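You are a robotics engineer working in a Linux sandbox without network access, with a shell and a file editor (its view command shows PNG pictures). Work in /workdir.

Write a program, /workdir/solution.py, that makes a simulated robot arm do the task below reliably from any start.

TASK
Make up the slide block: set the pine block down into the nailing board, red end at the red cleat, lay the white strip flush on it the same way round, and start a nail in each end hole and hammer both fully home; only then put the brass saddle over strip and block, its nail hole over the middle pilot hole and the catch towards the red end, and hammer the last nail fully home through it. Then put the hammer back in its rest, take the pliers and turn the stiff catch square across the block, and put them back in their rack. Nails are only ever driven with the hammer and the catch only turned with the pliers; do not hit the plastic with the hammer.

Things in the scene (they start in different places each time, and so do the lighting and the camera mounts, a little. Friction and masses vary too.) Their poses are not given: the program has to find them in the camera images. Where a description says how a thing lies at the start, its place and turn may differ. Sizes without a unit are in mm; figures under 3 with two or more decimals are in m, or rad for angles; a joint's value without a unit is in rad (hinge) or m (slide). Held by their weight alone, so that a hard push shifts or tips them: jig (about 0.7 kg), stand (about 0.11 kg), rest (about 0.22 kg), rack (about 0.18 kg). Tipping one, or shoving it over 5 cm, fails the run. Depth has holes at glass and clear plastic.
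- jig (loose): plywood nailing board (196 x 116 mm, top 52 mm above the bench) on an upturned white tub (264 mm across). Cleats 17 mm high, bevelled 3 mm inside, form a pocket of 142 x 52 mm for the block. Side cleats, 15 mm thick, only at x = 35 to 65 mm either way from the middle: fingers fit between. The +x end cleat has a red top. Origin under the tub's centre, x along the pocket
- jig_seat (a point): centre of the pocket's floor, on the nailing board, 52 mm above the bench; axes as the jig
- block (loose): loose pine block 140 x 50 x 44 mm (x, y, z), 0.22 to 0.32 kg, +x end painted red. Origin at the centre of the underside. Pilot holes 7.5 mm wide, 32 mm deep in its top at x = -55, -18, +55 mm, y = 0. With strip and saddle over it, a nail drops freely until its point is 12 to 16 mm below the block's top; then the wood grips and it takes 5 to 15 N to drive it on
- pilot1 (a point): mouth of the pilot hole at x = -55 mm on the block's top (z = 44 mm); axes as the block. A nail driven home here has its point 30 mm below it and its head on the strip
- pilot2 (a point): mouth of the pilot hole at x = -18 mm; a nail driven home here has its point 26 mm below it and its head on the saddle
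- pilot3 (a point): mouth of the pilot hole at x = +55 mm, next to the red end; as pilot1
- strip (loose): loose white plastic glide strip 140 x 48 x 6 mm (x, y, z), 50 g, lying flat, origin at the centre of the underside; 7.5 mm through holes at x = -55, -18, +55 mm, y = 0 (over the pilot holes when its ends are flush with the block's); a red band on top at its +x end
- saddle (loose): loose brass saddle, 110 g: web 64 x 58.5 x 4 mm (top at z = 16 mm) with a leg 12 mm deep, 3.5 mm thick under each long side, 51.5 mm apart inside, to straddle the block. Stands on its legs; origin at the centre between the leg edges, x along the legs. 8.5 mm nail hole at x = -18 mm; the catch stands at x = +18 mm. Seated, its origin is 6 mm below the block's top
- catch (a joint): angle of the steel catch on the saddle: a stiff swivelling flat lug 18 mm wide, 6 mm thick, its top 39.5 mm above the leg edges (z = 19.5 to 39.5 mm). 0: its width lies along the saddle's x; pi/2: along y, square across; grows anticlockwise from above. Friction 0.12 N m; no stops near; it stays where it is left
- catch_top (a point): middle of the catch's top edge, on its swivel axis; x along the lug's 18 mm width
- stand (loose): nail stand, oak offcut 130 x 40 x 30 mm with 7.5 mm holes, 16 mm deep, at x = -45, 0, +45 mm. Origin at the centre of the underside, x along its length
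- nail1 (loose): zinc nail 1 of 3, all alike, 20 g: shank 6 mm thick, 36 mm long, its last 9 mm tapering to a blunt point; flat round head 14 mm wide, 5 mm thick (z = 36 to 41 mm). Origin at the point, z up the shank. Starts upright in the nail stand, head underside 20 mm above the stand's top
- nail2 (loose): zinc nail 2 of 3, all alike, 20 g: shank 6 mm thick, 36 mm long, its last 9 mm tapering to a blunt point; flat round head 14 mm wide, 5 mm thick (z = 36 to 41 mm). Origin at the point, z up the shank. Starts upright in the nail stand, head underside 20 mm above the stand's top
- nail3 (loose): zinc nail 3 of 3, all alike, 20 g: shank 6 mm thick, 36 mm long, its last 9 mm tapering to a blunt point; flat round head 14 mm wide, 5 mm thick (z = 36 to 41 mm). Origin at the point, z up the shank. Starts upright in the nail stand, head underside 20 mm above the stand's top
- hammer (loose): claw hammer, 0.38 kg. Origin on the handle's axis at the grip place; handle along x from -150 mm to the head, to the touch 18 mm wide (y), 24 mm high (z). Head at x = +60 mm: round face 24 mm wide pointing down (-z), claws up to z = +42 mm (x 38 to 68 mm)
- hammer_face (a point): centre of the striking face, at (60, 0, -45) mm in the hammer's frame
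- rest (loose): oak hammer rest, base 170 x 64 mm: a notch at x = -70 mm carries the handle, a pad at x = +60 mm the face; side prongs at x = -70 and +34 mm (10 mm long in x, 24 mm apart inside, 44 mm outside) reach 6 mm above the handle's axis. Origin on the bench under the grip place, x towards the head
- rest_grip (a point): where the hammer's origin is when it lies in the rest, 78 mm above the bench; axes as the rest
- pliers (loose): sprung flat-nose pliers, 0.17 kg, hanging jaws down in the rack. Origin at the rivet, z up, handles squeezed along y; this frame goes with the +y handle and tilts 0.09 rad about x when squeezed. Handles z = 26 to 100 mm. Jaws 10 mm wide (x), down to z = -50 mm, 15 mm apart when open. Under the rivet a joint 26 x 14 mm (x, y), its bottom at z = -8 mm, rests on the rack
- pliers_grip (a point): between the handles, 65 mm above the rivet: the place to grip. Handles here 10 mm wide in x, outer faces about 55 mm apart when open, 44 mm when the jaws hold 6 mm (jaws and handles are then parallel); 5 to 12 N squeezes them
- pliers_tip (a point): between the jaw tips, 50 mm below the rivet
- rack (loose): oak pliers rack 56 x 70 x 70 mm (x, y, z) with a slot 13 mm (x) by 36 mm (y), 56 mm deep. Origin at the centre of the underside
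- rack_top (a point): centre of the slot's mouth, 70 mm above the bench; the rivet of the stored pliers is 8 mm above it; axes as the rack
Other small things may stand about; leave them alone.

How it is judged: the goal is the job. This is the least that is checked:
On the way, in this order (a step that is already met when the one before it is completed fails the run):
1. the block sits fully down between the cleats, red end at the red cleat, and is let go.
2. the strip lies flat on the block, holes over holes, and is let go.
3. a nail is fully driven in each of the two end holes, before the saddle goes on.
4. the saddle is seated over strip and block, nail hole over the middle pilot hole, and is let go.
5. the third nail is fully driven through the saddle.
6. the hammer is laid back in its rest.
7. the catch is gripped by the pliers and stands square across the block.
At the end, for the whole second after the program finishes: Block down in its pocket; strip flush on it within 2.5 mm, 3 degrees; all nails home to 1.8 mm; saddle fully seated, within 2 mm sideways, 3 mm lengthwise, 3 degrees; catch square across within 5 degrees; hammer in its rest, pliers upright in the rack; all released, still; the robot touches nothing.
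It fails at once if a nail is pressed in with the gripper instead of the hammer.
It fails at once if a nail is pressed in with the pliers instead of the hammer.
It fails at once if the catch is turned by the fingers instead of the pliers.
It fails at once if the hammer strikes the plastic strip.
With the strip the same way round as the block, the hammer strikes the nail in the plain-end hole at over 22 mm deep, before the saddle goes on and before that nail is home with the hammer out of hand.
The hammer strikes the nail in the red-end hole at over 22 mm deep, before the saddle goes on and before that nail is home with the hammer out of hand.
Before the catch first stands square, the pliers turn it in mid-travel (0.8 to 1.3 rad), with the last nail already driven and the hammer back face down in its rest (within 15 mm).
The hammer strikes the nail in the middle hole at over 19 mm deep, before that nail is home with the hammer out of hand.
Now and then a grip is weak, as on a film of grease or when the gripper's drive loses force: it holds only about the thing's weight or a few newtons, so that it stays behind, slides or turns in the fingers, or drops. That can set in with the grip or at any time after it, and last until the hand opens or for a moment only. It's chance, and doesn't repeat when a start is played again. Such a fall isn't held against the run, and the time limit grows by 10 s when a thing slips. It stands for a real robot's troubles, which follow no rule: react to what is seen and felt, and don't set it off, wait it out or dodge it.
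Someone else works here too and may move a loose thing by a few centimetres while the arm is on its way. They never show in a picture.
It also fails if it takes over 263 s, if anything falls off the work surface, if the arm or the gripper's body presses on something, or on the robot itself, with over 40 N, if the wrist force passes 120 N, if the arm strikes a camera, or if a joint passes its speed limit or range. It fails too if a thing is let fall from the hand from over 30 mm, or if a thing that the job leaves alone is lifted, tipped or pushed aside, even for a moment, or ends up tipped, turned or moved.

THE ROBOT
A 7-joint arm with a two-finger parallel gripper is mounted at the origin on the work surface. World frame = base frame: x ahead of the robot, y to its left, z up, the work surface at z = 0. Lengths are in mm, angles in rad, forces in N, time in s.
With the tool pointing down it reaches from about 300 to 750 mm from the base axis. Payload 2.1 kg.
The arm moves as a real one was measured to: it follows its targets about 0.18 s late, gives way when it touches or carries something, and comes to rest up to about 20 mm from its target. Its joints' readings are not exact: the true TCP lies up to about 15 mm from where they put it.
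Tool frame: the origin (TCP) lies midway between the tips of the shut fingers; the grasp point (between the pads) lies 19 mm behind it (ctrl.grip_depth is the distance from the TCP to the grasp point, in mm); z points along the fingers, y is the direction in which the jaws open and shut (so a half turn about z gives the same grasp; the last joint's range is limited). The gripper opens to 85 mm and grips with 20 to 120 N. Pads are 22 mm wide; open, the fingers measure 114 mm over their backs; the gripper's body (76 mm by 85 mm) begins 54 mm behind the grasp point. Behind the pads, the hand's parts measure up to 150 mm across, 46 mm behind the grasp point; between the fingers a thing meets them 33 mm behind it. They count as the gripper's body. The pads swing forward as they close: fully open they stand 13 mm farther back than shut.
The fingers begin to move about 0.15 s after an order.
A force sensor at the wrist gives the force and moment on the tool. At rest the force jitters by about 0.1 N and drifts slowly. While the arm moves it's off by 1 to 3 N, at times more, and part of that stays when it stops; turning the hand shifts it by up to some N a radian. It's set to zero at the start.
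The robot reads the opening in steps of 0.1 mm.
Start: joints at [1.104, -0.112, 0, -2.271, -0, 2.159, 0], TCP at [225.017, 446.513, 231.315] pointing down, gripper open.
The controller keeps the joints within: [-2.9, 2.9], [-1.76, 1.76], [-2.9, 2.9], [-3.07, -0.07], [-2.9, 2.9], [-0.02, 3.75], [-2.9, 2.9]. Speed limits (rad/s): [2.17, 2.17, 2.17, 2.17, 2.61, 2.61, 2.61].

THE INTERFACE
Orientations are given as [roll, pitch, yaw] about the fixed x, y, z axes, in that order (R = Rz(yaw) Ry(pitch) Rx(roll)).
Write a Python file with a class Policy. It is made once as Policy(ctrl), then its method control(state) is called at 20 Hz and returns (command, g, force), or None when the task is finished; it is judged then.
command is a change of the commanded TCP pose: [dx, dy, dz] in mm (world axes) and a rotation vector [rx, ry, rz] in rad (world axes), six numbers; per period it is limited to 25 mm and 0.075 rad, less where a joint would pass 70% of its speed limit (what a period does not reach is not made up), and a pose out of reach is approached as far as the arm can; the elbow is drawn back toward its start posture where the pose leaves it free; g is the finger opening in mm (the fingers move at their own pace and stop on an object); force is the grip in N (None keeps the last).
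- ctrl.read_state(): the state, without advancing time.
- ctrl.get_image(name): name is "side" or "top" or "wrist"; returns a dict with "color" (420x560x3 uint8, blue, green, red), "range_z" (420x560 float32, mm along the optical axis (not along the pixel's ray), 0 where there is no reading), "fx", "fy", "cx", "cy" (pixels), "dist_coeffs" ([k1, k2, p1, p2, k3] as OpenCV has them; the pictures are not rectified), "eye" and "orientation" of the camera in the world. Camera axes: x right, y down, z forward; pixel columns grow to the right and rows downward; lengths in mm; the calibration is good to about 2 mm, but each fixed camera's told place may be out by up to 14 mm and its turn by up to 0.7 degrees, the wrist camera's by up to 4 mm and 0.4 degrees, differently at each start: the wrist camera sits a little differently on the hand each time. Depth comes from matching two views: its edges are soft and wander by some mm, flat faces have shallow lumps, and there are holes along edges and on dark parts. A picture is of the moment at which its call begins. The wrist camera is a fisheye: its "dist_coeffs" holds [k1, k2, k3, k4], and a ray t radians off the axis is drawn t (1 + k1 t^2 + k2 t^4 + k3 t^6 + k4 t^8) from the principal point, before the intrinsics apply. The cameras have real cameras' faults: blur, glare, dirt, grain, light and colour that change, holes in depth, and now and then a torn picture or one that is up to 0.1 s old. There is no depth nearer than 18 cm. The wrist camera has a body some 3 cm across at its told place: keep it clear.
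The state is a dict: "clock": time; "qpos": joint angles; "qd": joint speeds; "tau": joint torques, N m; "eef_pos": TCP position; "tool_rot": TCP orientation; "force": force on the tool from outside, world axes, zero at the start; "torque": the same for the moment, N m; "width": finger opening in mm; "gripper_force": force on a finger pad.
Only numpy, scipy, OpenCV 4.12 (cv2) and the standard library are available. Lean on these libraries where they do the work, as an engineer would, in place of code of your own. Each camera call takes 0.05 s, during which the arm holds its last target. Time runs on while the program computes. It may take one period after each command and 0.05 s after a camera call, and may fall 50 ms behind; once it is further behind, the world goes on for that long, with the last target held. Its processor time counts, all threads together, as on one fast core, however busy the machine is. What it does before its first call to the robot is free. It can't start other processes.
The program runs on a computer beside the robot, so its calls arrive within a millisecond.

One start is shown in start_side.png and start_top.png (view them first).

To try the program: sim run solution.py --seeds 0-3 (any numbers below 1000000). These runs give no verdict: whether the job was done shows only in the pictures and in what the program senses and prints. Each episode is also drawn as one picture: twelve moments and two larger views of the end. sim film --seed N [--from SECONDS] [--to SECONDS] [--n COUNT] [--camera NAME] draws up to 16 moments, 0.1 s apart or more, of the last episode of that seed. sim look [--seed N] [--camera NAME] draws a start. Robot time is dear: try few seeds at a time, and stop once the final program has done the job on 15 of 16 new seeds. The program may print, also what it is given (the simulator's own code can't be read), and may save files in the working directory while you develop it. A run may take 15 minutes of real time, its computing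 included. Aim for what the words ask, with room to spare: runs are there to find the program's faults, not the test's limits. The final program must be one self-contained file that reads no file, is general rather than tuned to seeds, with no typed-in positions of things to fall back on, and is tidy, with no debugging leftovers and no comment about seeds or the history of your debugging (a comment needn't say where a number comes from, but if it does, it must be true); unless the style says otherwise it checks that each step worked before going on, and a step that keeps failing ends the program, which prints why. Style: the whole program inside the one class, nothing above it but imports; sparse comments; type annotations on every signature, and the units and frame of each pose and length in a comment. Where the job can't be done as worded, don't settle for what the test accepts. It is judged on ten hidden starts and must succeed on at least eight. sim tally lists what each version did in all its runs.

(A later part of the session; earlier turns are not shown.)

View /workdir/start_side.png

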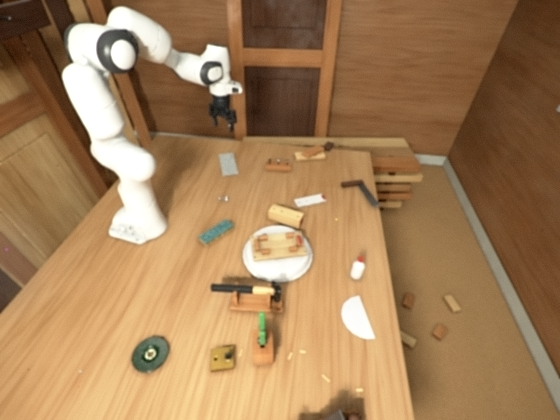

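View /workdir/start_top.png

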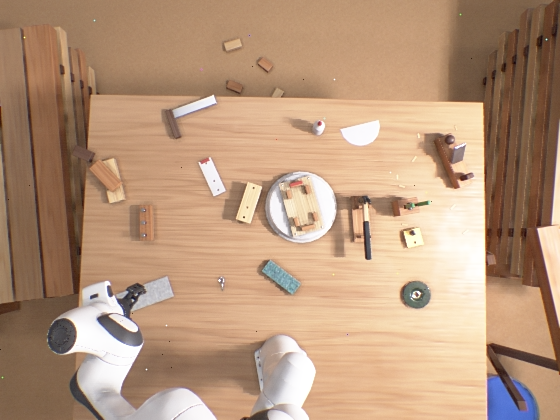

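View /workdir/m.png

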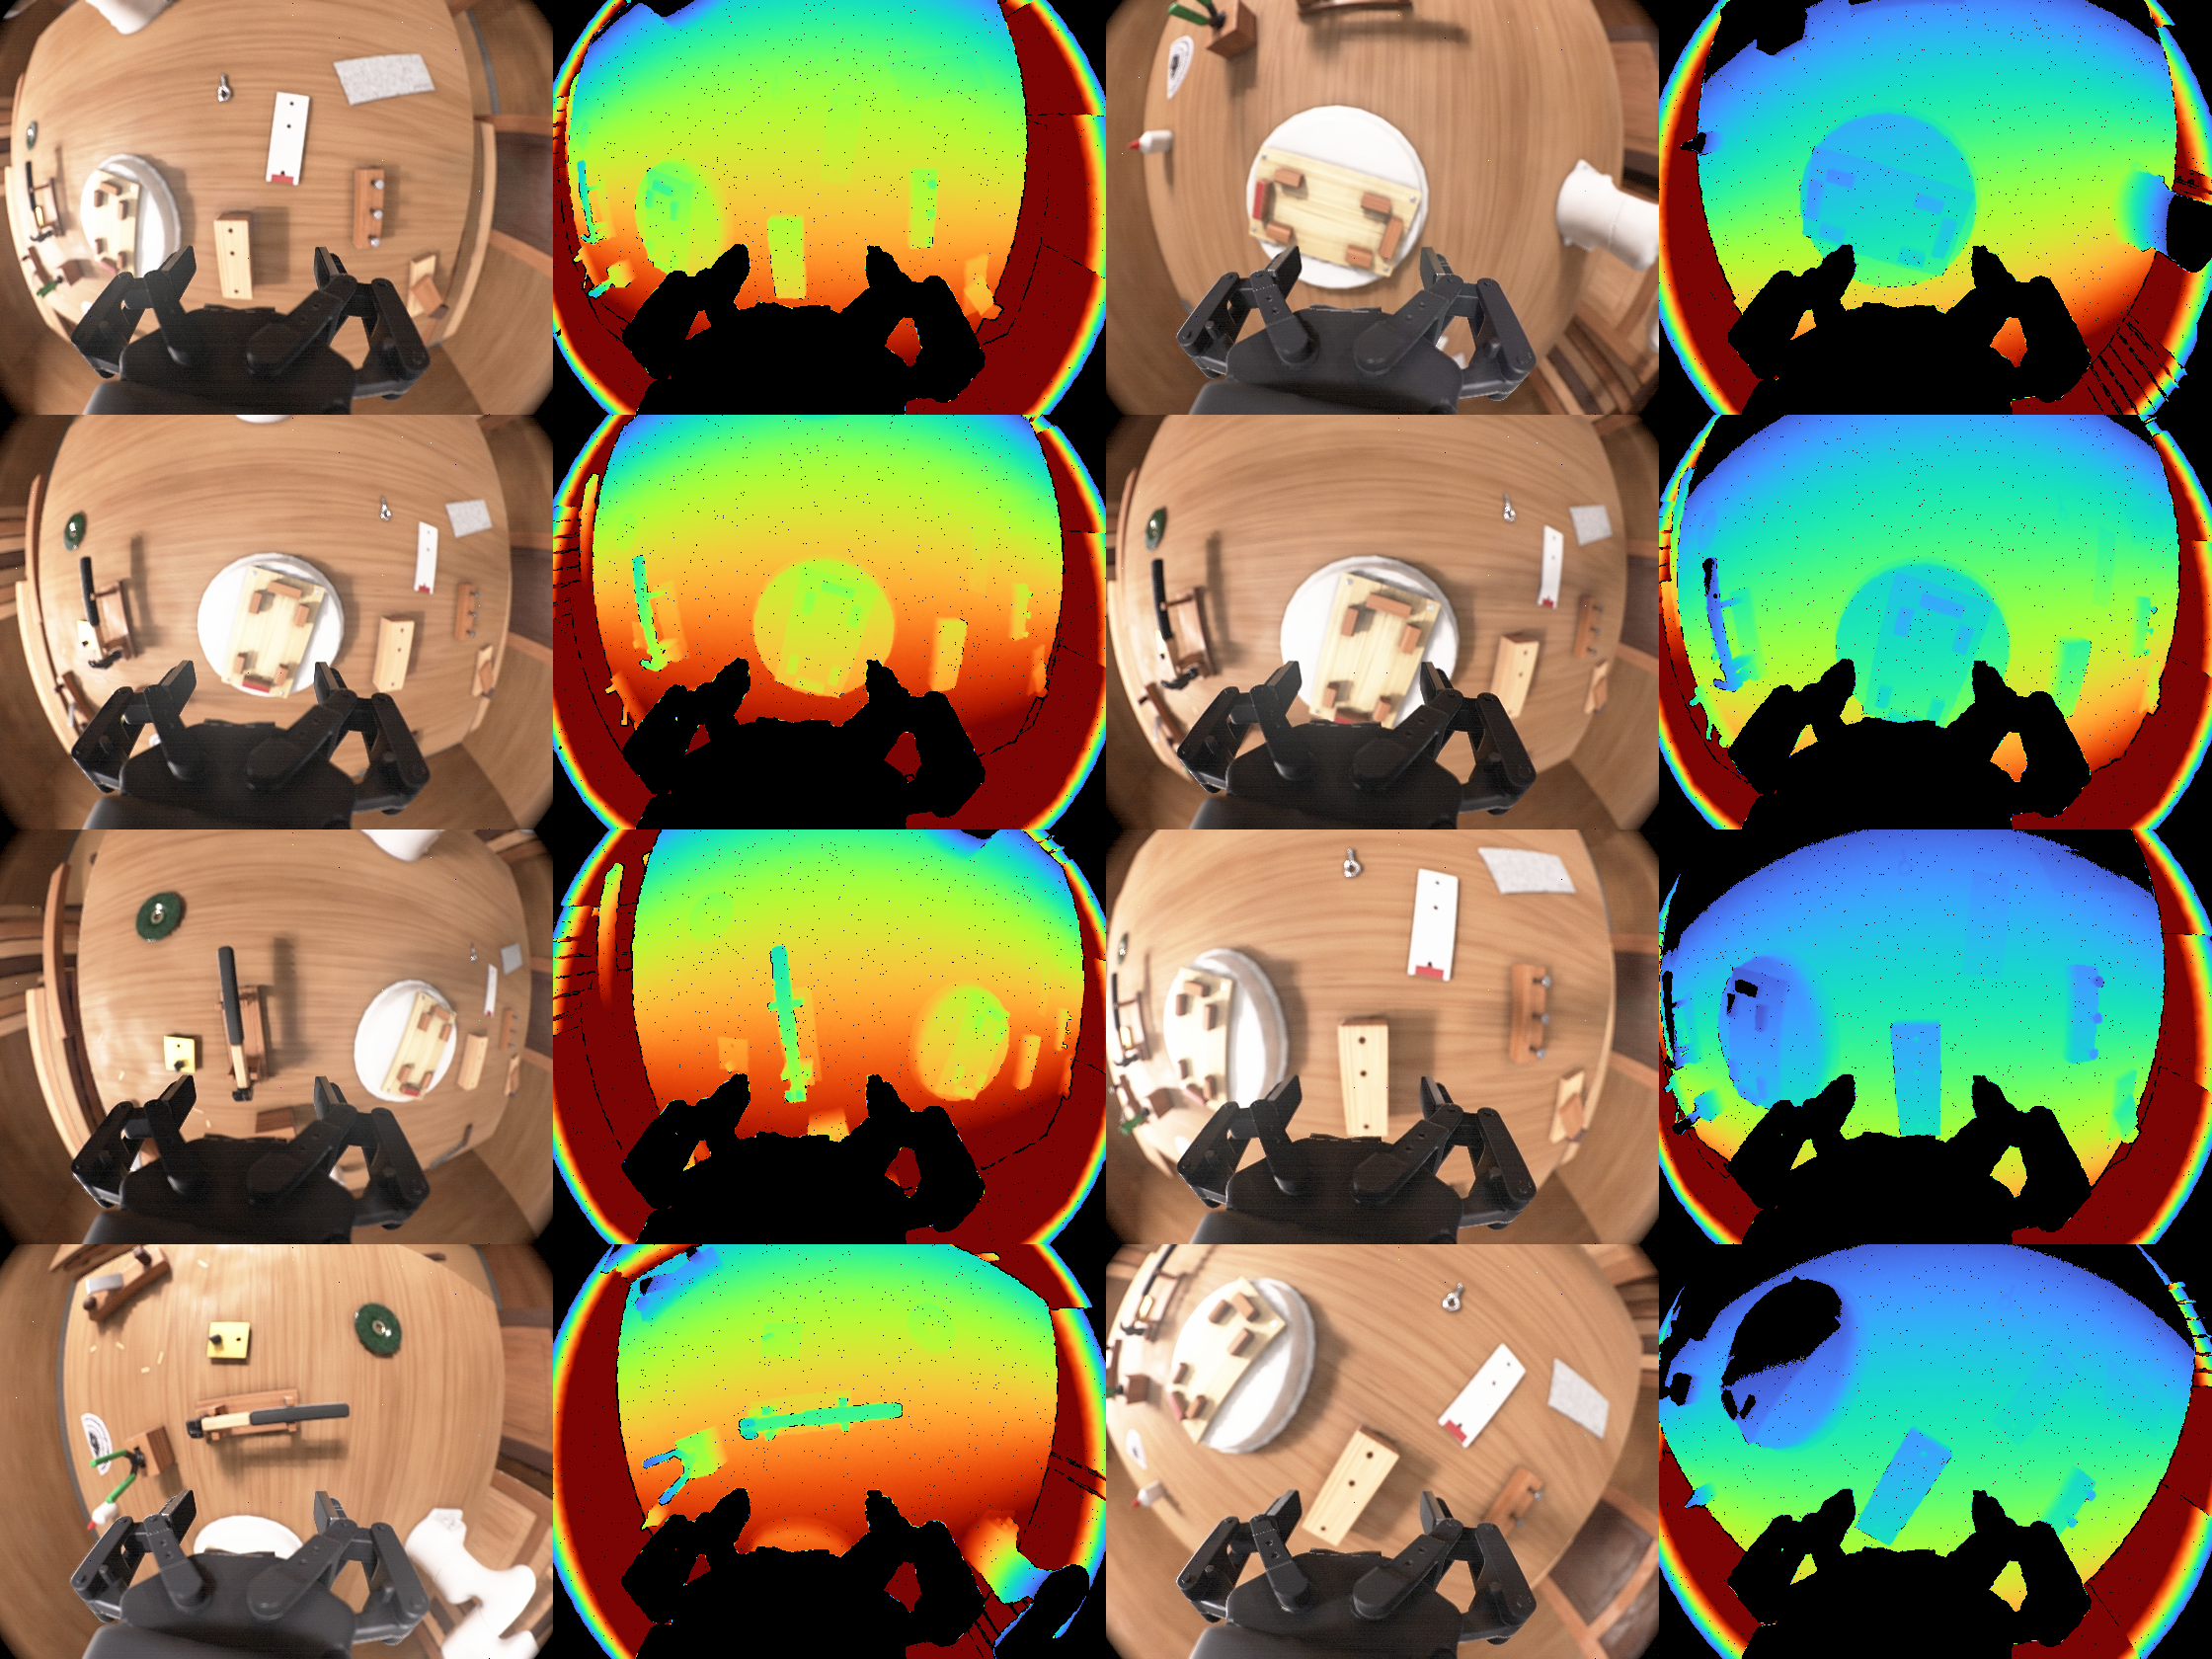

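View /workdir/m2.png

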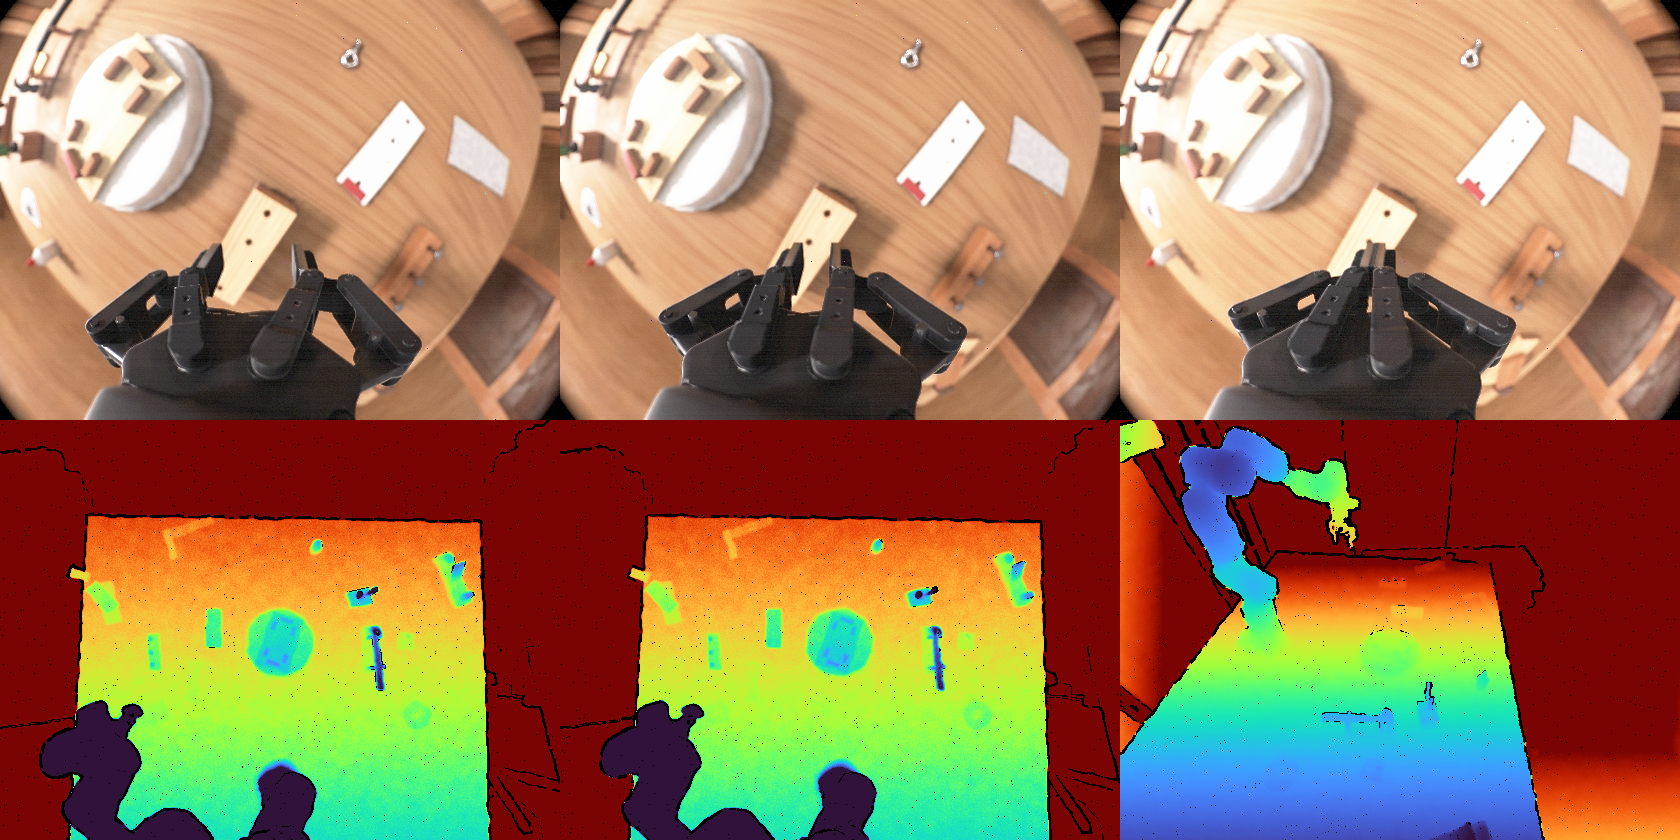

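```bash
cd /workdir; cat > dev/kin.py <<'E'
import numpy as np
from scipy.spatial.transform import Rotation as Ro
np.set_printoptions(precision=3,suppress=True,linewidth=190)
A=[0,0,0,82.5,-82.5,0,88]; D=[333,0,316,0,384,0,0]; AL=np.array([0,-1,1,1,-1,1,1])*np.pi/2
def frames(q):
    T=np.eye(4); F=[]
    for a,d,al,t in zip(A,D,AL,q):
        ca,sa,c,s=np.cos(al),np.sin(al),np.cos(t),np.sin(t)
        T=T@np.array([[c,-s,0,a],[s*ca,c*ca,-sa,-d*sa],[s*sa,c*sa,ca,d*ca],[0,0,0,1]]); F.append(T)
    return F
def pose(st):
    T=np.eye(4); T[:3,:3]=Ro.from_euler('xyz',st['tool_rot']).as_matrix(); T[:3,3]=st['eef_pos']; return T
def jac(q,p):
    F=frames(q); return np.array([np.r_[np.cross(f[:3,2],p-f[:3,3]),f[:3,2]] for f in F]).T
E
cat > dev/v2.py <<'E'
import pickle,sys; sys.path.insert(0,'dev')
from kin import *
import cv2
log,ims=pickle.load(open('dev/data/p1.pkl','rb'))
for i in (0,200,500): print(np.linalg.inv(frames(log[i][0]['qpos'])[-1])@pose(log[i][0]))
for i in list(range(0,150,3))+list(range(len(log)-365,len(log),10)):
    st,p,R,g=log[i]; T=pose(st)
    e=np.r_[p-T[:3,3],Ro.from_matrix(R@T[:3,:3].T).as_rotvec()]
    J=jac(st['qpos'],T[:3,3]); W=np.r_[[1e-3]*3,[1]*3]
    print(round(st['clock'],2),'eq',np.linalg.pinv(J*W[:,None])@(e*W)*1000,'qd',st['qd']*1000,'tau',st['tau'].round(2))
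# bench plane
def rays(im):
    u,v=np.meshgrid(np.arange(560.),np.arange(420.)); x=(u-im['cx'])/im['fx']; y=(v-im['cy'])/im['fy']; r=np.hypot(x,y)
    t=np.linspace(0,1.7,500); k=im['dist_coeffs']; th=np.interp(r,t*(1+k[0]*t**2+k[1]*t**4+k[2]*t**6+k[3]*t**8),t)
    s=np.tan(th)/r; return np.dstack([x*s,y*s,np.ones_like(x)]),th
out=[]
for n,st,im in ims:
    if n!='wrist': continue
    r,th=rays(im); P=(r*im['range_z'][...,None])@Ro.from_euler('xyz',im['orientation']).as_matrix().T+im['eye']
    m=(im['range_z']>0)&(th<0.9)&(abs(P[...,2])<20)
    for k in (10,4,2,1.5):
        X=np.c_[P[m][:,:2]-st['eef_pos'][:2],np.ones(m.sum())]; c=np.linalg.lstsq(X,P[m][:,2],rcond=None)[0]
        res=P[...,2]-((P[...,:2]-st['eef_pos'][:2])@c[:2]+c[2]); m=(im['range_z']>0)&(th<0.9)&(abs(res)<k)
    print(st['eef_pos'],st['tool_rot'][2].round(2),c*[1000,1000,1],res[m].std())
    v=cv2.applyColorMap(np.clip((res+4)/12*255,0,255).astype('u1'),cv2.COLORMAP_TURBO); v[im['range_z']==0]=0; out.append(v)
cv2.imwrite('m.png',np.vstack([np.hstack(out[:3]),np.hstack(out[6:9])]))
E
python3 dev/v2.py
```

View /workdir/m.png

```text
[[  1.   -0.    0.    0. ]
 [  0.    1.   -0.   -0. ]
 [ -0.    0.    1.  280.4]
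 [  0.    0.    0.    1. ]]
[[  1.   -0.    0.    0. ]
 [  0.    1.   -0.   -0. ]
 [ -0.    0.    1.  280.4]
 [  0.    0.    0.    1. ]]
[[  1.   -0.   -0.   -0. ]
 [  0.    1.   -0.   -0. ]
 [  0.    0.    1.  280.4]
 [  0.    0.    0.    1. ]]
0.0 eq [-0.044 -0.008 -0.036 -0.021 -0.005  0.014  0.089] qd [-2.232 -1.132 -1.691 -0.003  1.25   3.798  0.141] tau [ -0.01 -26.94  -0.1   22.88   0.57   2.56   0.08]
0.35 eq [-2.494 -0.461 -2.017 -1.219 -0.263  0.78   5.08 ] qd [ 2.169 -0.259 -0.904  0.426  0.475  0.444  0.065] tau [ -0.07 -26.93  -0.16  22.87   0.59   2.56   0.08]
0.5 eq [-11.812  -2.191  -9.563  -5.672  -1.212   3.674  24.018] qd [ 0.321  0.096 -4.896  0.234 -1.423  0.13  -0.233] tau [ -1.06 -26.9   -1.11  22.72   0.62   2.55   0.36]
0.65 eq [-26.917  -5.115 -21.534 -13.548  -3.296   9.378  56.632] qd [-46.003  -0.451 -47.279  -9.24   -0.821  -0.91   96.885] tau [ -2.04 -26.88  -1.91  22.52   0.57   2.63   0.6 ]
0.8 eq [-41.71   -6.73  -33.204 -20.163  -6.194  17.535  87.839] qd [-135.209   -0.418  -93.727  -26.111    0.262    3.792  222.212] tau [ -2.18 -26.93  -2.06  22.51   0.41   2.82   0.59]
0.95 eq [-53.83   -2.964 -42.328 -19.979  -9.615  23.051 116.015] qd [-210.591   -0.877 -137.904  -43.19    -2.168   47.274  333.097] tau [ -2.06 -26.73  -1.85  22.51   0.23   2.8    0.62]
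1.1 eq [-61.801   8.38  -48.099 -10.54  -12.599  24.594 137.114] qd [-269.077   21.678 -171.909  -27.917   -0.145   63.088  430.07 ] tau [ -1.82 -26.42  -1.56  22.48   0.04   2.83   0.62]
1.25 eq [-63.944  23.796 -50.111   5.374 -13.492  23.024 147.867] qd [-303.35    69.462 -188.359   -1.469   -1.121   83.223  496.309] tau [ -1.51 -26.5   -1.2   22.71  -0.06   2.83   0.61]
1.4 eq [-59.768  41.254 -48.034  29.519 -11.144  14.757 146.663] qd [-308.3     96.298 -184.397   -0.804    0.12   112.428  519.707] tau [ -1.12 -26.92  -0.74  23.9   -0.06   2.8    0.59]
1.55 eq [-50.162  56.186 -42.085  54.595  -5.697   3.319 133.5  ] qd [-290.823  138.937 -164.395   69.885   -3.662   76.577  505.847] tau [ -0.7  -27.48  -0.33  24.66   0.08   2.87   0.56]
1.7 eq [-37.069  59.892 -33.189  63.729   1.262  -3.001 110.171] qd [-247.628  179.341 -121.826  154.491    0.064   26.891  444.992] tau [ -0.42 -28.19  -0.08  24.35   0.32   2.85   0.53]
1.85 eq [-23.514  51.929 -22.564  58.508   7.069  -6.089  80.494] qd [-196.082  172.939  -72.294  162.204   -0.166    6.831  349.485] tau [ -0.21 -29.2    0.03  24.13   0.6    2.83   0.52]
2.0 eq [-11.923  37.091 -12.073  45.756   9.971  -7.4    50.199] qd [-139.957  134.564  -18.214  129.114   -0.645    0.501  233.073] tau [ -0.1  -30.16   0.02  24.1    0.76   2.83   0.48]
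2.15 eq [-4.253 22.873 -4.39  32.829 10.382 -7.89  26.388] qd [-67.004  75.796   1.714  71.12    0.03   -0.089 119.845] tau [ -0.28 -30.77   0.2   24.11   0.84   2.78   0.48]
2.3 eq [-1.382 15.882 -1.321 26.189 10.281 -8.031 15.298] qd [-18.671  21.508  -1.042  22.036   1.62    2.371  40.824] tau [ -0.68 -30.88   0.59  24.16   0.85   2.75   0.49]
2.45 eq [-1.088 14.851 -0.939 24.71  10.111 -8.018 11.651] qd [-37.272  -0.803  41.264   4.521   1.238  -0.333  15.321] tau [ -0.95 -30.74   0.52  24.16   0.84   2.73   0.51]
2.6 eq [-1.406 14.8   -1.241 24.4    9.684 -7.996 10.369] qd [-51.052   0.18   54.748   1.223   0.672   0.395   6.289] tau [ -1.04 -30.81   0.38  24.15   0.82   2.72   0.51]
2.75 eq [-1.475 14.737 -1.327 24.354  9.242 -7.994 10.224] qd [-53.339   0.949  54.689   1.419   1.802  -0.894  -0.224] tau [ -1.02 -30.83   0.43  24.18   0.8    2.73   0.49]
2.9 eq [-1.373 14.678 -1.253 24.373  8.777 -7.994 10.489] qd [-52.233   0.716  50.298   0.9     0.518  -0.973   1.184] tau [ -0.98 -30.87   0.45  24.2    0.79   2.73   0.51]
3.05 eq [-1.313 14.631 -1.219 24.342  8.351 -8.001 10.704] qd [-50.198   1.385  48.89    0.138   0.916  -0.406  -1.22 ] tau [ -0.99 -30.89   0.45  24.19   0.78   2.74   0.5 ]
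3.2 eq [-1.296 14.558 -1.224 24.334  7.958 -7.981 10.846] qd [-47.251  -0.807  45.276  -0.14    0.251  -0.014   0.363] tau [ -1.01 -30.92   0.48  24.2    0.77   2.73   0.5 ]
3.35 eq [-1.296 14.521 -1.247 24.314  7.57  -7.994 11.005] qd [-44.026  -1.774  42.445  -2.459  -0.418  -0.735   1.102] tau [ -0.99 -30.95   0.47  24.2    0.73   2.74   0.51]
3.5 eq [-1.293 14.485 -1.263 24.296  7.22  -8.003 11.139] qd [-41.679  -0.39   40.822   0.639   1.461   1.662   2.478] tau [ -0.98 -30.97   0.47  24.19   0.73   2.73   0.5 ]
3.65 eq [-1.263 14.449 -1.253 24.273  6.867 -7.99  11.284] qd [-35.821  -0.466  37.548   1.114  -0.747  -1.453   0.84 ] tau [ -0.99 -30.98   0.48  24.19   0.71   2.74   0.51]
3.95 eq [-2.087 12.493 -2.073 22.189  6.169 -7.789  9.948] qd [-11.519  -0.41    9.734   1.39   -1.448   1.275   0.698] tau [ -1.01 -31.01   0.51  24.19   0.69   2.75   0.51]
4.1 eq [-7.26   0.812 -7.065  9.495  4.526 -6.688  0.445] qd [-31.284   0.197  25.524  -0.452   1.587  -0.528  -1.169] tau [ -1.28 -31.19   0.22  23.99   0.66   2.72   0.47]
4.25 eq [-17.271 -25.622 -16.643 -19.211   1.104  -4.219 -21.558] qd [-61.057  -1.152   5.779   0.668  -1.658  -1.619   0.669] tau [ -1.78 -31.88  -0.27  23.21   0.47   2.56   0.17]
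4.4 eq [-29.996 -66.78  -28.66  -63.592  -4.2    -0.604 -57.674] qd [-140.881   -5.664    0.867   -8.055   -1.531   -0.29     0.277] tau [ -1.99 -33.31  -1.04  21.85   0.1    2.29  -0.44]
4.55 eq [ -43.022 -109.552  -41.656 -106.052  -11.81     2.312  -93.577] qd [-216.424 -131.35   -36.39  -158.609   -1.071   -0.032 -204.72 ] tau [ -2.48 -34.2   -2.39  21.91  -0.23   2.28  -0.55]
4.7 eq [ -52.225 -132.394  -52.964 -124.222  -22.082    0.304 -111.921] qd [-257.528 -283.579 -140.776 -280.432  -45.922    0.541 -352.074] tau [ -2.31 -32.87  -2.09  22.1   -0.41   2.17  -0.51]
4.85 eq [ -56.83  -133.239  -60.725 -118.687  -29.182   -7.706 -121.154] qd [-303.978 -359.022 -199.129 -323.153  -91.616   -0.583 -431.949] tau [ -1.73 -30.39  -1.34  22.08  -0.39   1.9   -0.51]
5.0 eq [ -57.322 -118.504  -64.103  -96.405  -33.887  -19.851 -122.58 ] qd [-332.499 -349.773 -224.864 -296.695 -111.041   -6.522 -476.092] tau [ -1.24 -27.92  -0.57  22.18  -0.37   1.66  -0.5 ]
5.15 eq [ -53.306  -95.292  -61.732  -67.619  -35.274  -28.015 -115.679] qd [-339.699 -292.635 -222.539 -217.053 -110.881  -51.956 -478.378] tau [ -0.84 -25.93   0.19  22.37  -0.38   1.69  -0.49]
5.3 eq [ -44.461  -69.944  -52.981  -41.223  -32.74   -30.46  -100.456] qd [-317.87  -210.953 -189.31  -133.509  -89.975  -56.271 -439.583] tau [ -0.47 -24.36   0.93  22.41  -0.34   1.73  -0.48]
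5.45 eq [-32.214 -48.34  -39.115 -22.295 -27.533 -29.724 -78.645] qd [-276.201 -128.728 -126.503  -64.346  -55.753  -46.998 -359.319] tau [ -0.16 -23.36   1.5   22.41  -0.34   1.74  -0.49]
5.6 eq [-19.459 -34.052 -23.267 -12.388 -21.949 -27.319 -54.359] qd [-218.828  -58.808  -48.232  -21.563  -17.702  -28.524 -251.935] tau [ -0.04 -22.9    1.8   22.41  -0.34   1.74  -0.47]
5.75 eq [ -9.433 -27.104  -9.877  -9.256 -17.771 -24.864 -33.678] qd [-133.726  -16.168   -0.612   -2.523   -0.776  -10.733 -137.478] tau [ -0.17 -22.87   2.04  22.42  -0.29   1.73  -0.49]
5.9 eq [ -4.108 -25.581  -2.439  -8.871 -15.436 -24.081 -22.035] qd [-61.056   0.291  13.111  -0.197  -0.031   0.184 -53.51 ] tau [ -0.52 -22.96   2.79  22.49  -0.09   1.73  -0.49]
6.05 eq [ -2.664 -24.862  -1.616  -8.351 -12.41  -23.831 -20.435] qd [-76.993   1.806  86.76   -6.955  -0.491  -0.146  -7.394] tau [ -0.84 -22.97   2.39  22.55   0.14   1.76  -0.51]
6.2 eq [ -2.544 -23.97   -3.567  -7.789  -8.216 -23.521 -23.02 ] qd [-89.932  -0.959  97.766  -4.823   0.047  -1.914  -6.043] tau [ -1.06 -23.01   2.    22.54   0.37   1.76  -0.52]
6.35 eq [ -2.002 -23.086  -4.963  -7.35   -3.907 -23.208 -25.05 ] qd [-93.452   0.596  88.885  -0.159   0.147  -0.089 -11.024] tau [ -1.04 -23.06   1.93  22.56   0.55   1.77  -0.52]
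6.5 eq [ -1.082 -22.261  -5.694  -6.939   0.186 -22.91  -26.319] qd [-89.923   0.862  84.86   -1.288   1.049  -1.359 -13.854] tau [ -0.97 -23.07   1.9   22.55   0.75   1.79  -0.52]
6.65 eq [ -0.202 -21.54   -6.351  -6.577   4.056 -22.651 -27.495] qd [-82.241   1.336  80.137  -5.477   0.788   0.082  -9.61 ] tau [ -0.97 -23.1    1.82  22.56   0.93   1.79  -0.51]
6.8 eq [  0.501 -20.867  -7.12   -6.241   7.659 -22.417 -28.783] qd [-76.764  -1.315  75.169  -1.238  -2.469   2.457  -7.346] tau [ -0.98 -23.1    1.74  22.57   1.12   1.79  -0.5 ]
6.95 eq [  1.159 -20.283  -7.849  -5.944  11.076 -22.183 -30.02 ] qd [-72.976   1.7    70.202  -3.947  -0.659   2.905 -10.955] tau [ -0.98 -23.1    1.65  22.58   1.27   1.81  -0.51]
7.1 eq [  1.675 -19.768  -8.418  -5.645  13.72  -22.004 -31.005] qd [-68.899   0.568  68.852  -3.238  11.709  -2.873 -13.665] tau [ -1.   -23.12   1.6   22.58   1.33   1.8   -0.52]
7.25 eq [  1.807 -19.26   -8.561  -5.39   14.292 -21.849 -31.161] qd [-65.839   0.325  63.541  -2.375  15.874   1.078 -16.173] tau [ -0.97 -23.13   1.51  22.59   1.32   1.81  -0.51]
7.55 eq [  1.596 -18.493  -9.13   -5.077  14.507 -21.608 -31.92 ] qd [-20.619  -0.504  21.042   0.209   4.557  -0.355  -3.533] tau [ -0.93 -23.14   1.39  22.6    1.32   1.81  -0.52]
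7.7 eq [ -2.409 -18.692 -14.783  -5.095  12.942 -21.444 -40.421] qd [-42.33    1.344  40.614  -1.725   9.2     0.774 -15.246] tau [ -1.18 -23.15   1.27  22.6    1.33   1.81  -0.49]
7.85 eq [-12.142 -19.079 -28.529  -5.133   9.423 -21.106 -60.826] qd [-79.73    0.038  20.08   -0.266  -1.451  -0.39  -65.958] tau [ -1.65 -23.15   0.69  22.62   1.31   1.81  -0.53]
33.0 eq [ -7.307  10.86    4.358  29.681  16.561 -34.585 -31.57 ] qd [ 4.866  0.94  -6.682  0.67   1.851 -0.114  0.612] tau [  0.46 -35.15  -0.43  22.31   1.23   1.87  -0.51]
33.55 eq [ -7.499  13.095   4.233  32.068  16.609 -35.604 -31.856] qd [-1.229 -1.185 -4.193  6.655  1.872 -0.265 -4.656] tau [  0.49 -34.93  -0.43  22.29   1.21   1.83  -0.52]
34.05 eq [ -7.491  15.35    4.239  33.961  16.606 -36.634 -31.897] qd [ 1.815 -1.915 -6.294  5.173  0.171 -0.2   -6.974] tau [  0.47 -34.76  -0.44  22.31   1.22   1.79  -0.51]
34.55 eq [ -7.504  16.75    4.257  35.328  16.58  -37.667 -31.879] qd [ 0.74   8.813 -4.673 11.463  0.388 -1.984 -5.056] tau [  0.47 -34.76  -0.47  22.33   1.24   1.76  -0.51]
35.05 eq [ -7.551  16.804   4.317  35.659  16.534 -38.35  -31.872] qd [ 0.358  7.667 -5.832 14.078 -1.051 -3.591 -3.814] tau [  0.46 -34.86  -0.47  22.35   1.22   1.74  -0.51]
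35.55 eq [ -7.611  16.792   4.356  35.693  16.502 -38.464 -31.815] qd [-0.261  8.598 -4.065 11.207  2.804 -4.065 -4.044] tau [  0.47 -34.94  -0.47  22.35   1.22   1.75  -0.51]
36.05 eq [ -7.648  16.798   4.405  35.746  16.431 -38.461 -31.769] qd [ 0.665 10.751 -4.869  9.947  1.466 -4.132 -3.111] tau [  0.46 -35.04  -0.47  22.36   1.22   1.74  -0.5 ]
36.55 eq [ -7.21   13.261   4.596  30.944  16.206 -36.878 -30.57 ] qd [ 5.002  0.654 -0.924  0.532 -0.002 -3.666 -1.466] tau [  0.44 -35.16  -0.49  22.22   1.22   1.74  -0.49]
37.05 eq [ -7.098  10.996   4.531  27.639  16.109 -35.603 -29.829] qd [ 3.548  0.128  1.774 -0.342  0.591 -1.795 -0.657] tau [  0.45 -35.24  -0.5   22.01   1.22   1.73  -0.47]
37.55 eq [ -6.98    8.773   4.467  24.357  16.009 -34.291 -29.087] qd [ 3.636  0.239  0.751 -0.038  0.348 -2.618  1.762] tau [  0.45 -35.31  -0.48  21.82   1.23   1.73  -0.44]
38.05 eq [ -6.872   6.514   4.386  21.065  15.881 -32.977 -28.34 ] qd [ 4.105 -0.707  0.271  0.154  0.672 -1.415 -0.913] tau [  0.46 -35.36  -0.5   21.63   1.24   1.74  -0.44]
38.55 eq [ -6.759   4.245   4.324  17.75   15.79  -31.675 -27.606] qd [ 3.242 -1.06  -1.957 -2.903  2.171  0.084 -0.714] tau [  0.44 -35.42  -0.48  21.44   1.22   1.73  -0.43]
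39.05 eq [ -6.648   1.991   4.247  14.474  15.696 -30.386 -26.822] qd [ 3.767  0.312 -2.389  0.495  1.141 -0.336 -0.009] tau [  0.45 -35.49  -0.49  21.25   1.24   1.76  -0.4 ]
39.55 eq [ -6.206   3.147   4.233  16.129  15.422 -30.866 -25.223] qd [ 8.913 -0.554  1.076 -1.308  0.218 -0.614  2.265] tau [  0.43 -35.45  -0.48  21.34   1.22   1.76  -0.38]
40.05 eq [ -5.913   4.27    4.076  17.815  15.141 -31.411 -23.647] qd [ 7.137 -0.84  -1.249  0.754  1.543  2.602 -0.409] tau [  0.43 -35.41  -0.47  21.46   1.22   1.75  -0.32]
40.55 eq [ -5.61    5.412   3.925  19.469  14.864 -31.94  -22.05 ] qd [ 6.259  1.466  0.484 -2.244  0.61  -0.864  1.752] tau [  0.45 -35.39  -0.47  21.55   1.21   1.75  -0.31]
41.05 eq [ -5.314   6.579   3.773  21.164  14.597 -32.476 -20.465] qd [5.554 0.051 0.509 1.396 1.408 1.288 0.846] tau [  0.43 -35.37  -0.46  21.65   1.21   1.76  -0.28]
41.55 eq [ -5.002   7.7     3.623  22.843  14.301 -33.031 -18.857] qd [ 4.022  1.042 -0.498  0.973  1.187 -1.452  0.254] tau [  0.44 -35.34  -0.45  21.74   1.21   1.77  -0.25]
42.05 eq [ -4.713   8.889   3.448  24.514  13.985 -33.569 -17.268] qd [ 6.025  0.827  0.402  1.205  2.698  0.774 -1.336] tau [  0.44 -35.32  -0.43  21.85   1.23   1.78  -0.2 ]
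42.55 eq [ -5.709   7.706   3.009  22.824  14.309 -33.019 -19.211] qd [-1.699 -1.043 -5.548 -0.731 -1.584 -0.226 -0.224] tau [  0.39 -35.35  -0.46  21.76   1.22   1.78  -0.26]
43.05 eq [ -6.152   6.53    3.13   21.138  14.731 -32.471 -21.069] qd [ 0.38   0.843 -5.223 -1.694  1.292  1.783  2.798] tau [  0.35 -35.38  -0.47  21.65   1.21   1.76  -0.29]
43.55 eq [ -6.635   5.393   3.221  19.447  15.158 -31.921 -22.975] qd [ 0.42  -0.742 -7.079  1.156  0.86   1.131 -0.707] tau [  0.28 -35.4   -0.46  21.54   1.22   1.77  -0.3 ]
44.05 eq [ -7.107   4.247   3.31   17.782  15.551 -31.392 -24.869] qd [-2.467  1.473 -3.427  3.254 -0.487 -1.161 -0.733] tau [  0.21 -35.45  -0.49  21.46   1.21   1.76  -0.34]
44.55 eq [ -7.612   3.095   3.365  16.121  15.953 -30.822 -26.749] qd [-1.259  2.498 -6.544  2.04  -0.633 -0.506  0.06 ] tau [  0.14 -35.47  -0.5   21.32   1.22   1.76  -0.38]
45.05 eq [ -8.124   1.963   3.412  14.436  16.367 -30.279 -28.612] qd [ 0.757 -1.261 -5.042  1.607 -0.059 -0.051 -1.468] tau [  0.07 -35.48  -0.49  21.24   1.19   1.77  -0.41]
45.55 eq [ -7.935   0.162   3.651  14.956  16.49  -32.199 -28.702] qd [ 0.268 -0.194  0.078 -1.128 -1.262  0.598 -0.826] tau [  0.04 -35.79  -0.5   21.44   1.18   1.73  -0.4 ]
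46.05 eq [ -7.931  -1.615   3.67   15.453  16.524 -34.046 -28.758] qd [ 0.993 -0.411  1.989  0.169  1.567 -0.046 -1.809] tau [  0.03 -36.08  -0.51  21.64   1.19   1.74  -0.41]
46.55 eq [ -7.932  -3.401   3.697  15.949  16.589 -35.883 -28.829] qd [ 0.603 -0.935  0.21  -3.062 -0.526 -2.702  0.039] tau [  0.02 -36.35  -0.5   21.84   1.19   1.75  -0.4 ]
47.05 eq [ -7.942  -5.195   3.713  16.468  16.664 -37.686 -28.878] qd [ 0.11  -2.14  -0.918 -1.557  0.631 -3.     0.235] tau [  0.01 -36.65  -0.49  22.03   1.18   1.74  -0.41]
47.55 eq [ -7.953  -6.99    3.723  16.965  16.722 -39.535 -28.928] qd [-0.815 -0.403  0.018 -2.509 -0.16  -1.731  1.607] tau [ -0.   -36.93  -0.47  22.22   1.19   1.73  -0.41]
48.05 eq [ -7.961  -8.785   3.737  17.314  16.775 -41.193 -28.989] qd [-2.085 -2.166 -0.364  2.037 -0.021 -3.479  0.452] tau [ -0.   -37.2   -0.49  22.4    1.19   1.74  -0.42]
48.55 eq [ -7.955  -6.974   3.702  16.665  16.679 -38.683 -28.929] qd [-1.819  1.167  0.064  0.97   0.597 -0.048  1.114] tau [ -0.   -36.91  -0.46  22.22   1.2    1.75  -0.4 ]
49.05 eq [ -7.939  -5.196   3.687  16.166  16.617 -36.394 -28.856] qd [-1.641  0.208 -1.821 -0.195 -1.001  1.894 -0.702] tau [ -0.01 -36.64  -0.46  22.06   1.18   1.77  -0.4 ]
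49.55 eq [ -7.947  -3.389   3.653  15.66   16.552 -34.099 -28.808] qd [ 0.89   1.376 -1.794 -1.061  0.089  0.877  1.884] tau [ -0.   -36.39  -0.46  21.85   1.19   1.79  -0.42]
50.05 eq [ -7.906  -1.603   3.647  15.147  16.456 -31.787 -28.709] qd [-0.044 -0.292 -1.441  1.767  0.912  0.349  1.959] tau [ -0.   -36.12  -0.47  21.67   1.19   1.81  -0.41]
50.55 eq [ -7.904   0.202   3.616  14.647  16.389 -29.502 -28.64 ] qd [-0.496 -1.965 -0.366 -0.788 -0.154  0.616 -3.224] tau [ -0.01 -35.84  -0.47  21.51   1.2    1.87  -0.41]
51.05 eq [ -7.895   1.985   3.594  14.155  16.325 -27.195 -28.564] qd [ 0.265 -0.177 -0.099 -0.878 -1.566 -0.991 -0.243] tau [ -0.01 -35.57  -0.47  21.34   1.2    1.87  -0.42]
[224.635 445.736 228.507] 1.1 [28.24  21.2    6.352] 0.6822015293557764
[444.207 296.59  197.618] 0.02 [31.252  3.613  6.544] 0.6728794775163474
[456.556   0.178 226.073] -0.02 [ 31.912 -13.588   6.276] 0.6877856435587648
[ 446.909 -297.271  226.891] -0.02 [ 22.438 -30.998   6.744] 0.6828990006379709
[ 446.262 -296.012  226.418] 1.55 [ 28.965 -23.817   6.821] 0.6860083939288851
[449.362   1.142 148.167] 1.59 [37.829 -7.254  6.036] 0.649920267904532
[450.739   3.171 147.851] 0.01 [ 31.345 -14.796   5.895] 0.659226581906941
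[496.876 249.102 117.475] 0.01 [31.875  0.933  6.667] 0.6396295872920529
[497.281 248.459 117.124] 0.58 [35.752  2.575  6.694] 0.636923428852047
[497.331 248.434 117.078] 0.58 [35.707  2.501  6.692] 0.6371921565689967
[497.362 248.407 117.043] 0.58 [35.761  2.538  6.704] 0.6384495276857367
[497.364 248.394 117.026] 0.58 [35.746  2.518  6.697] 0.6378854592800861
```

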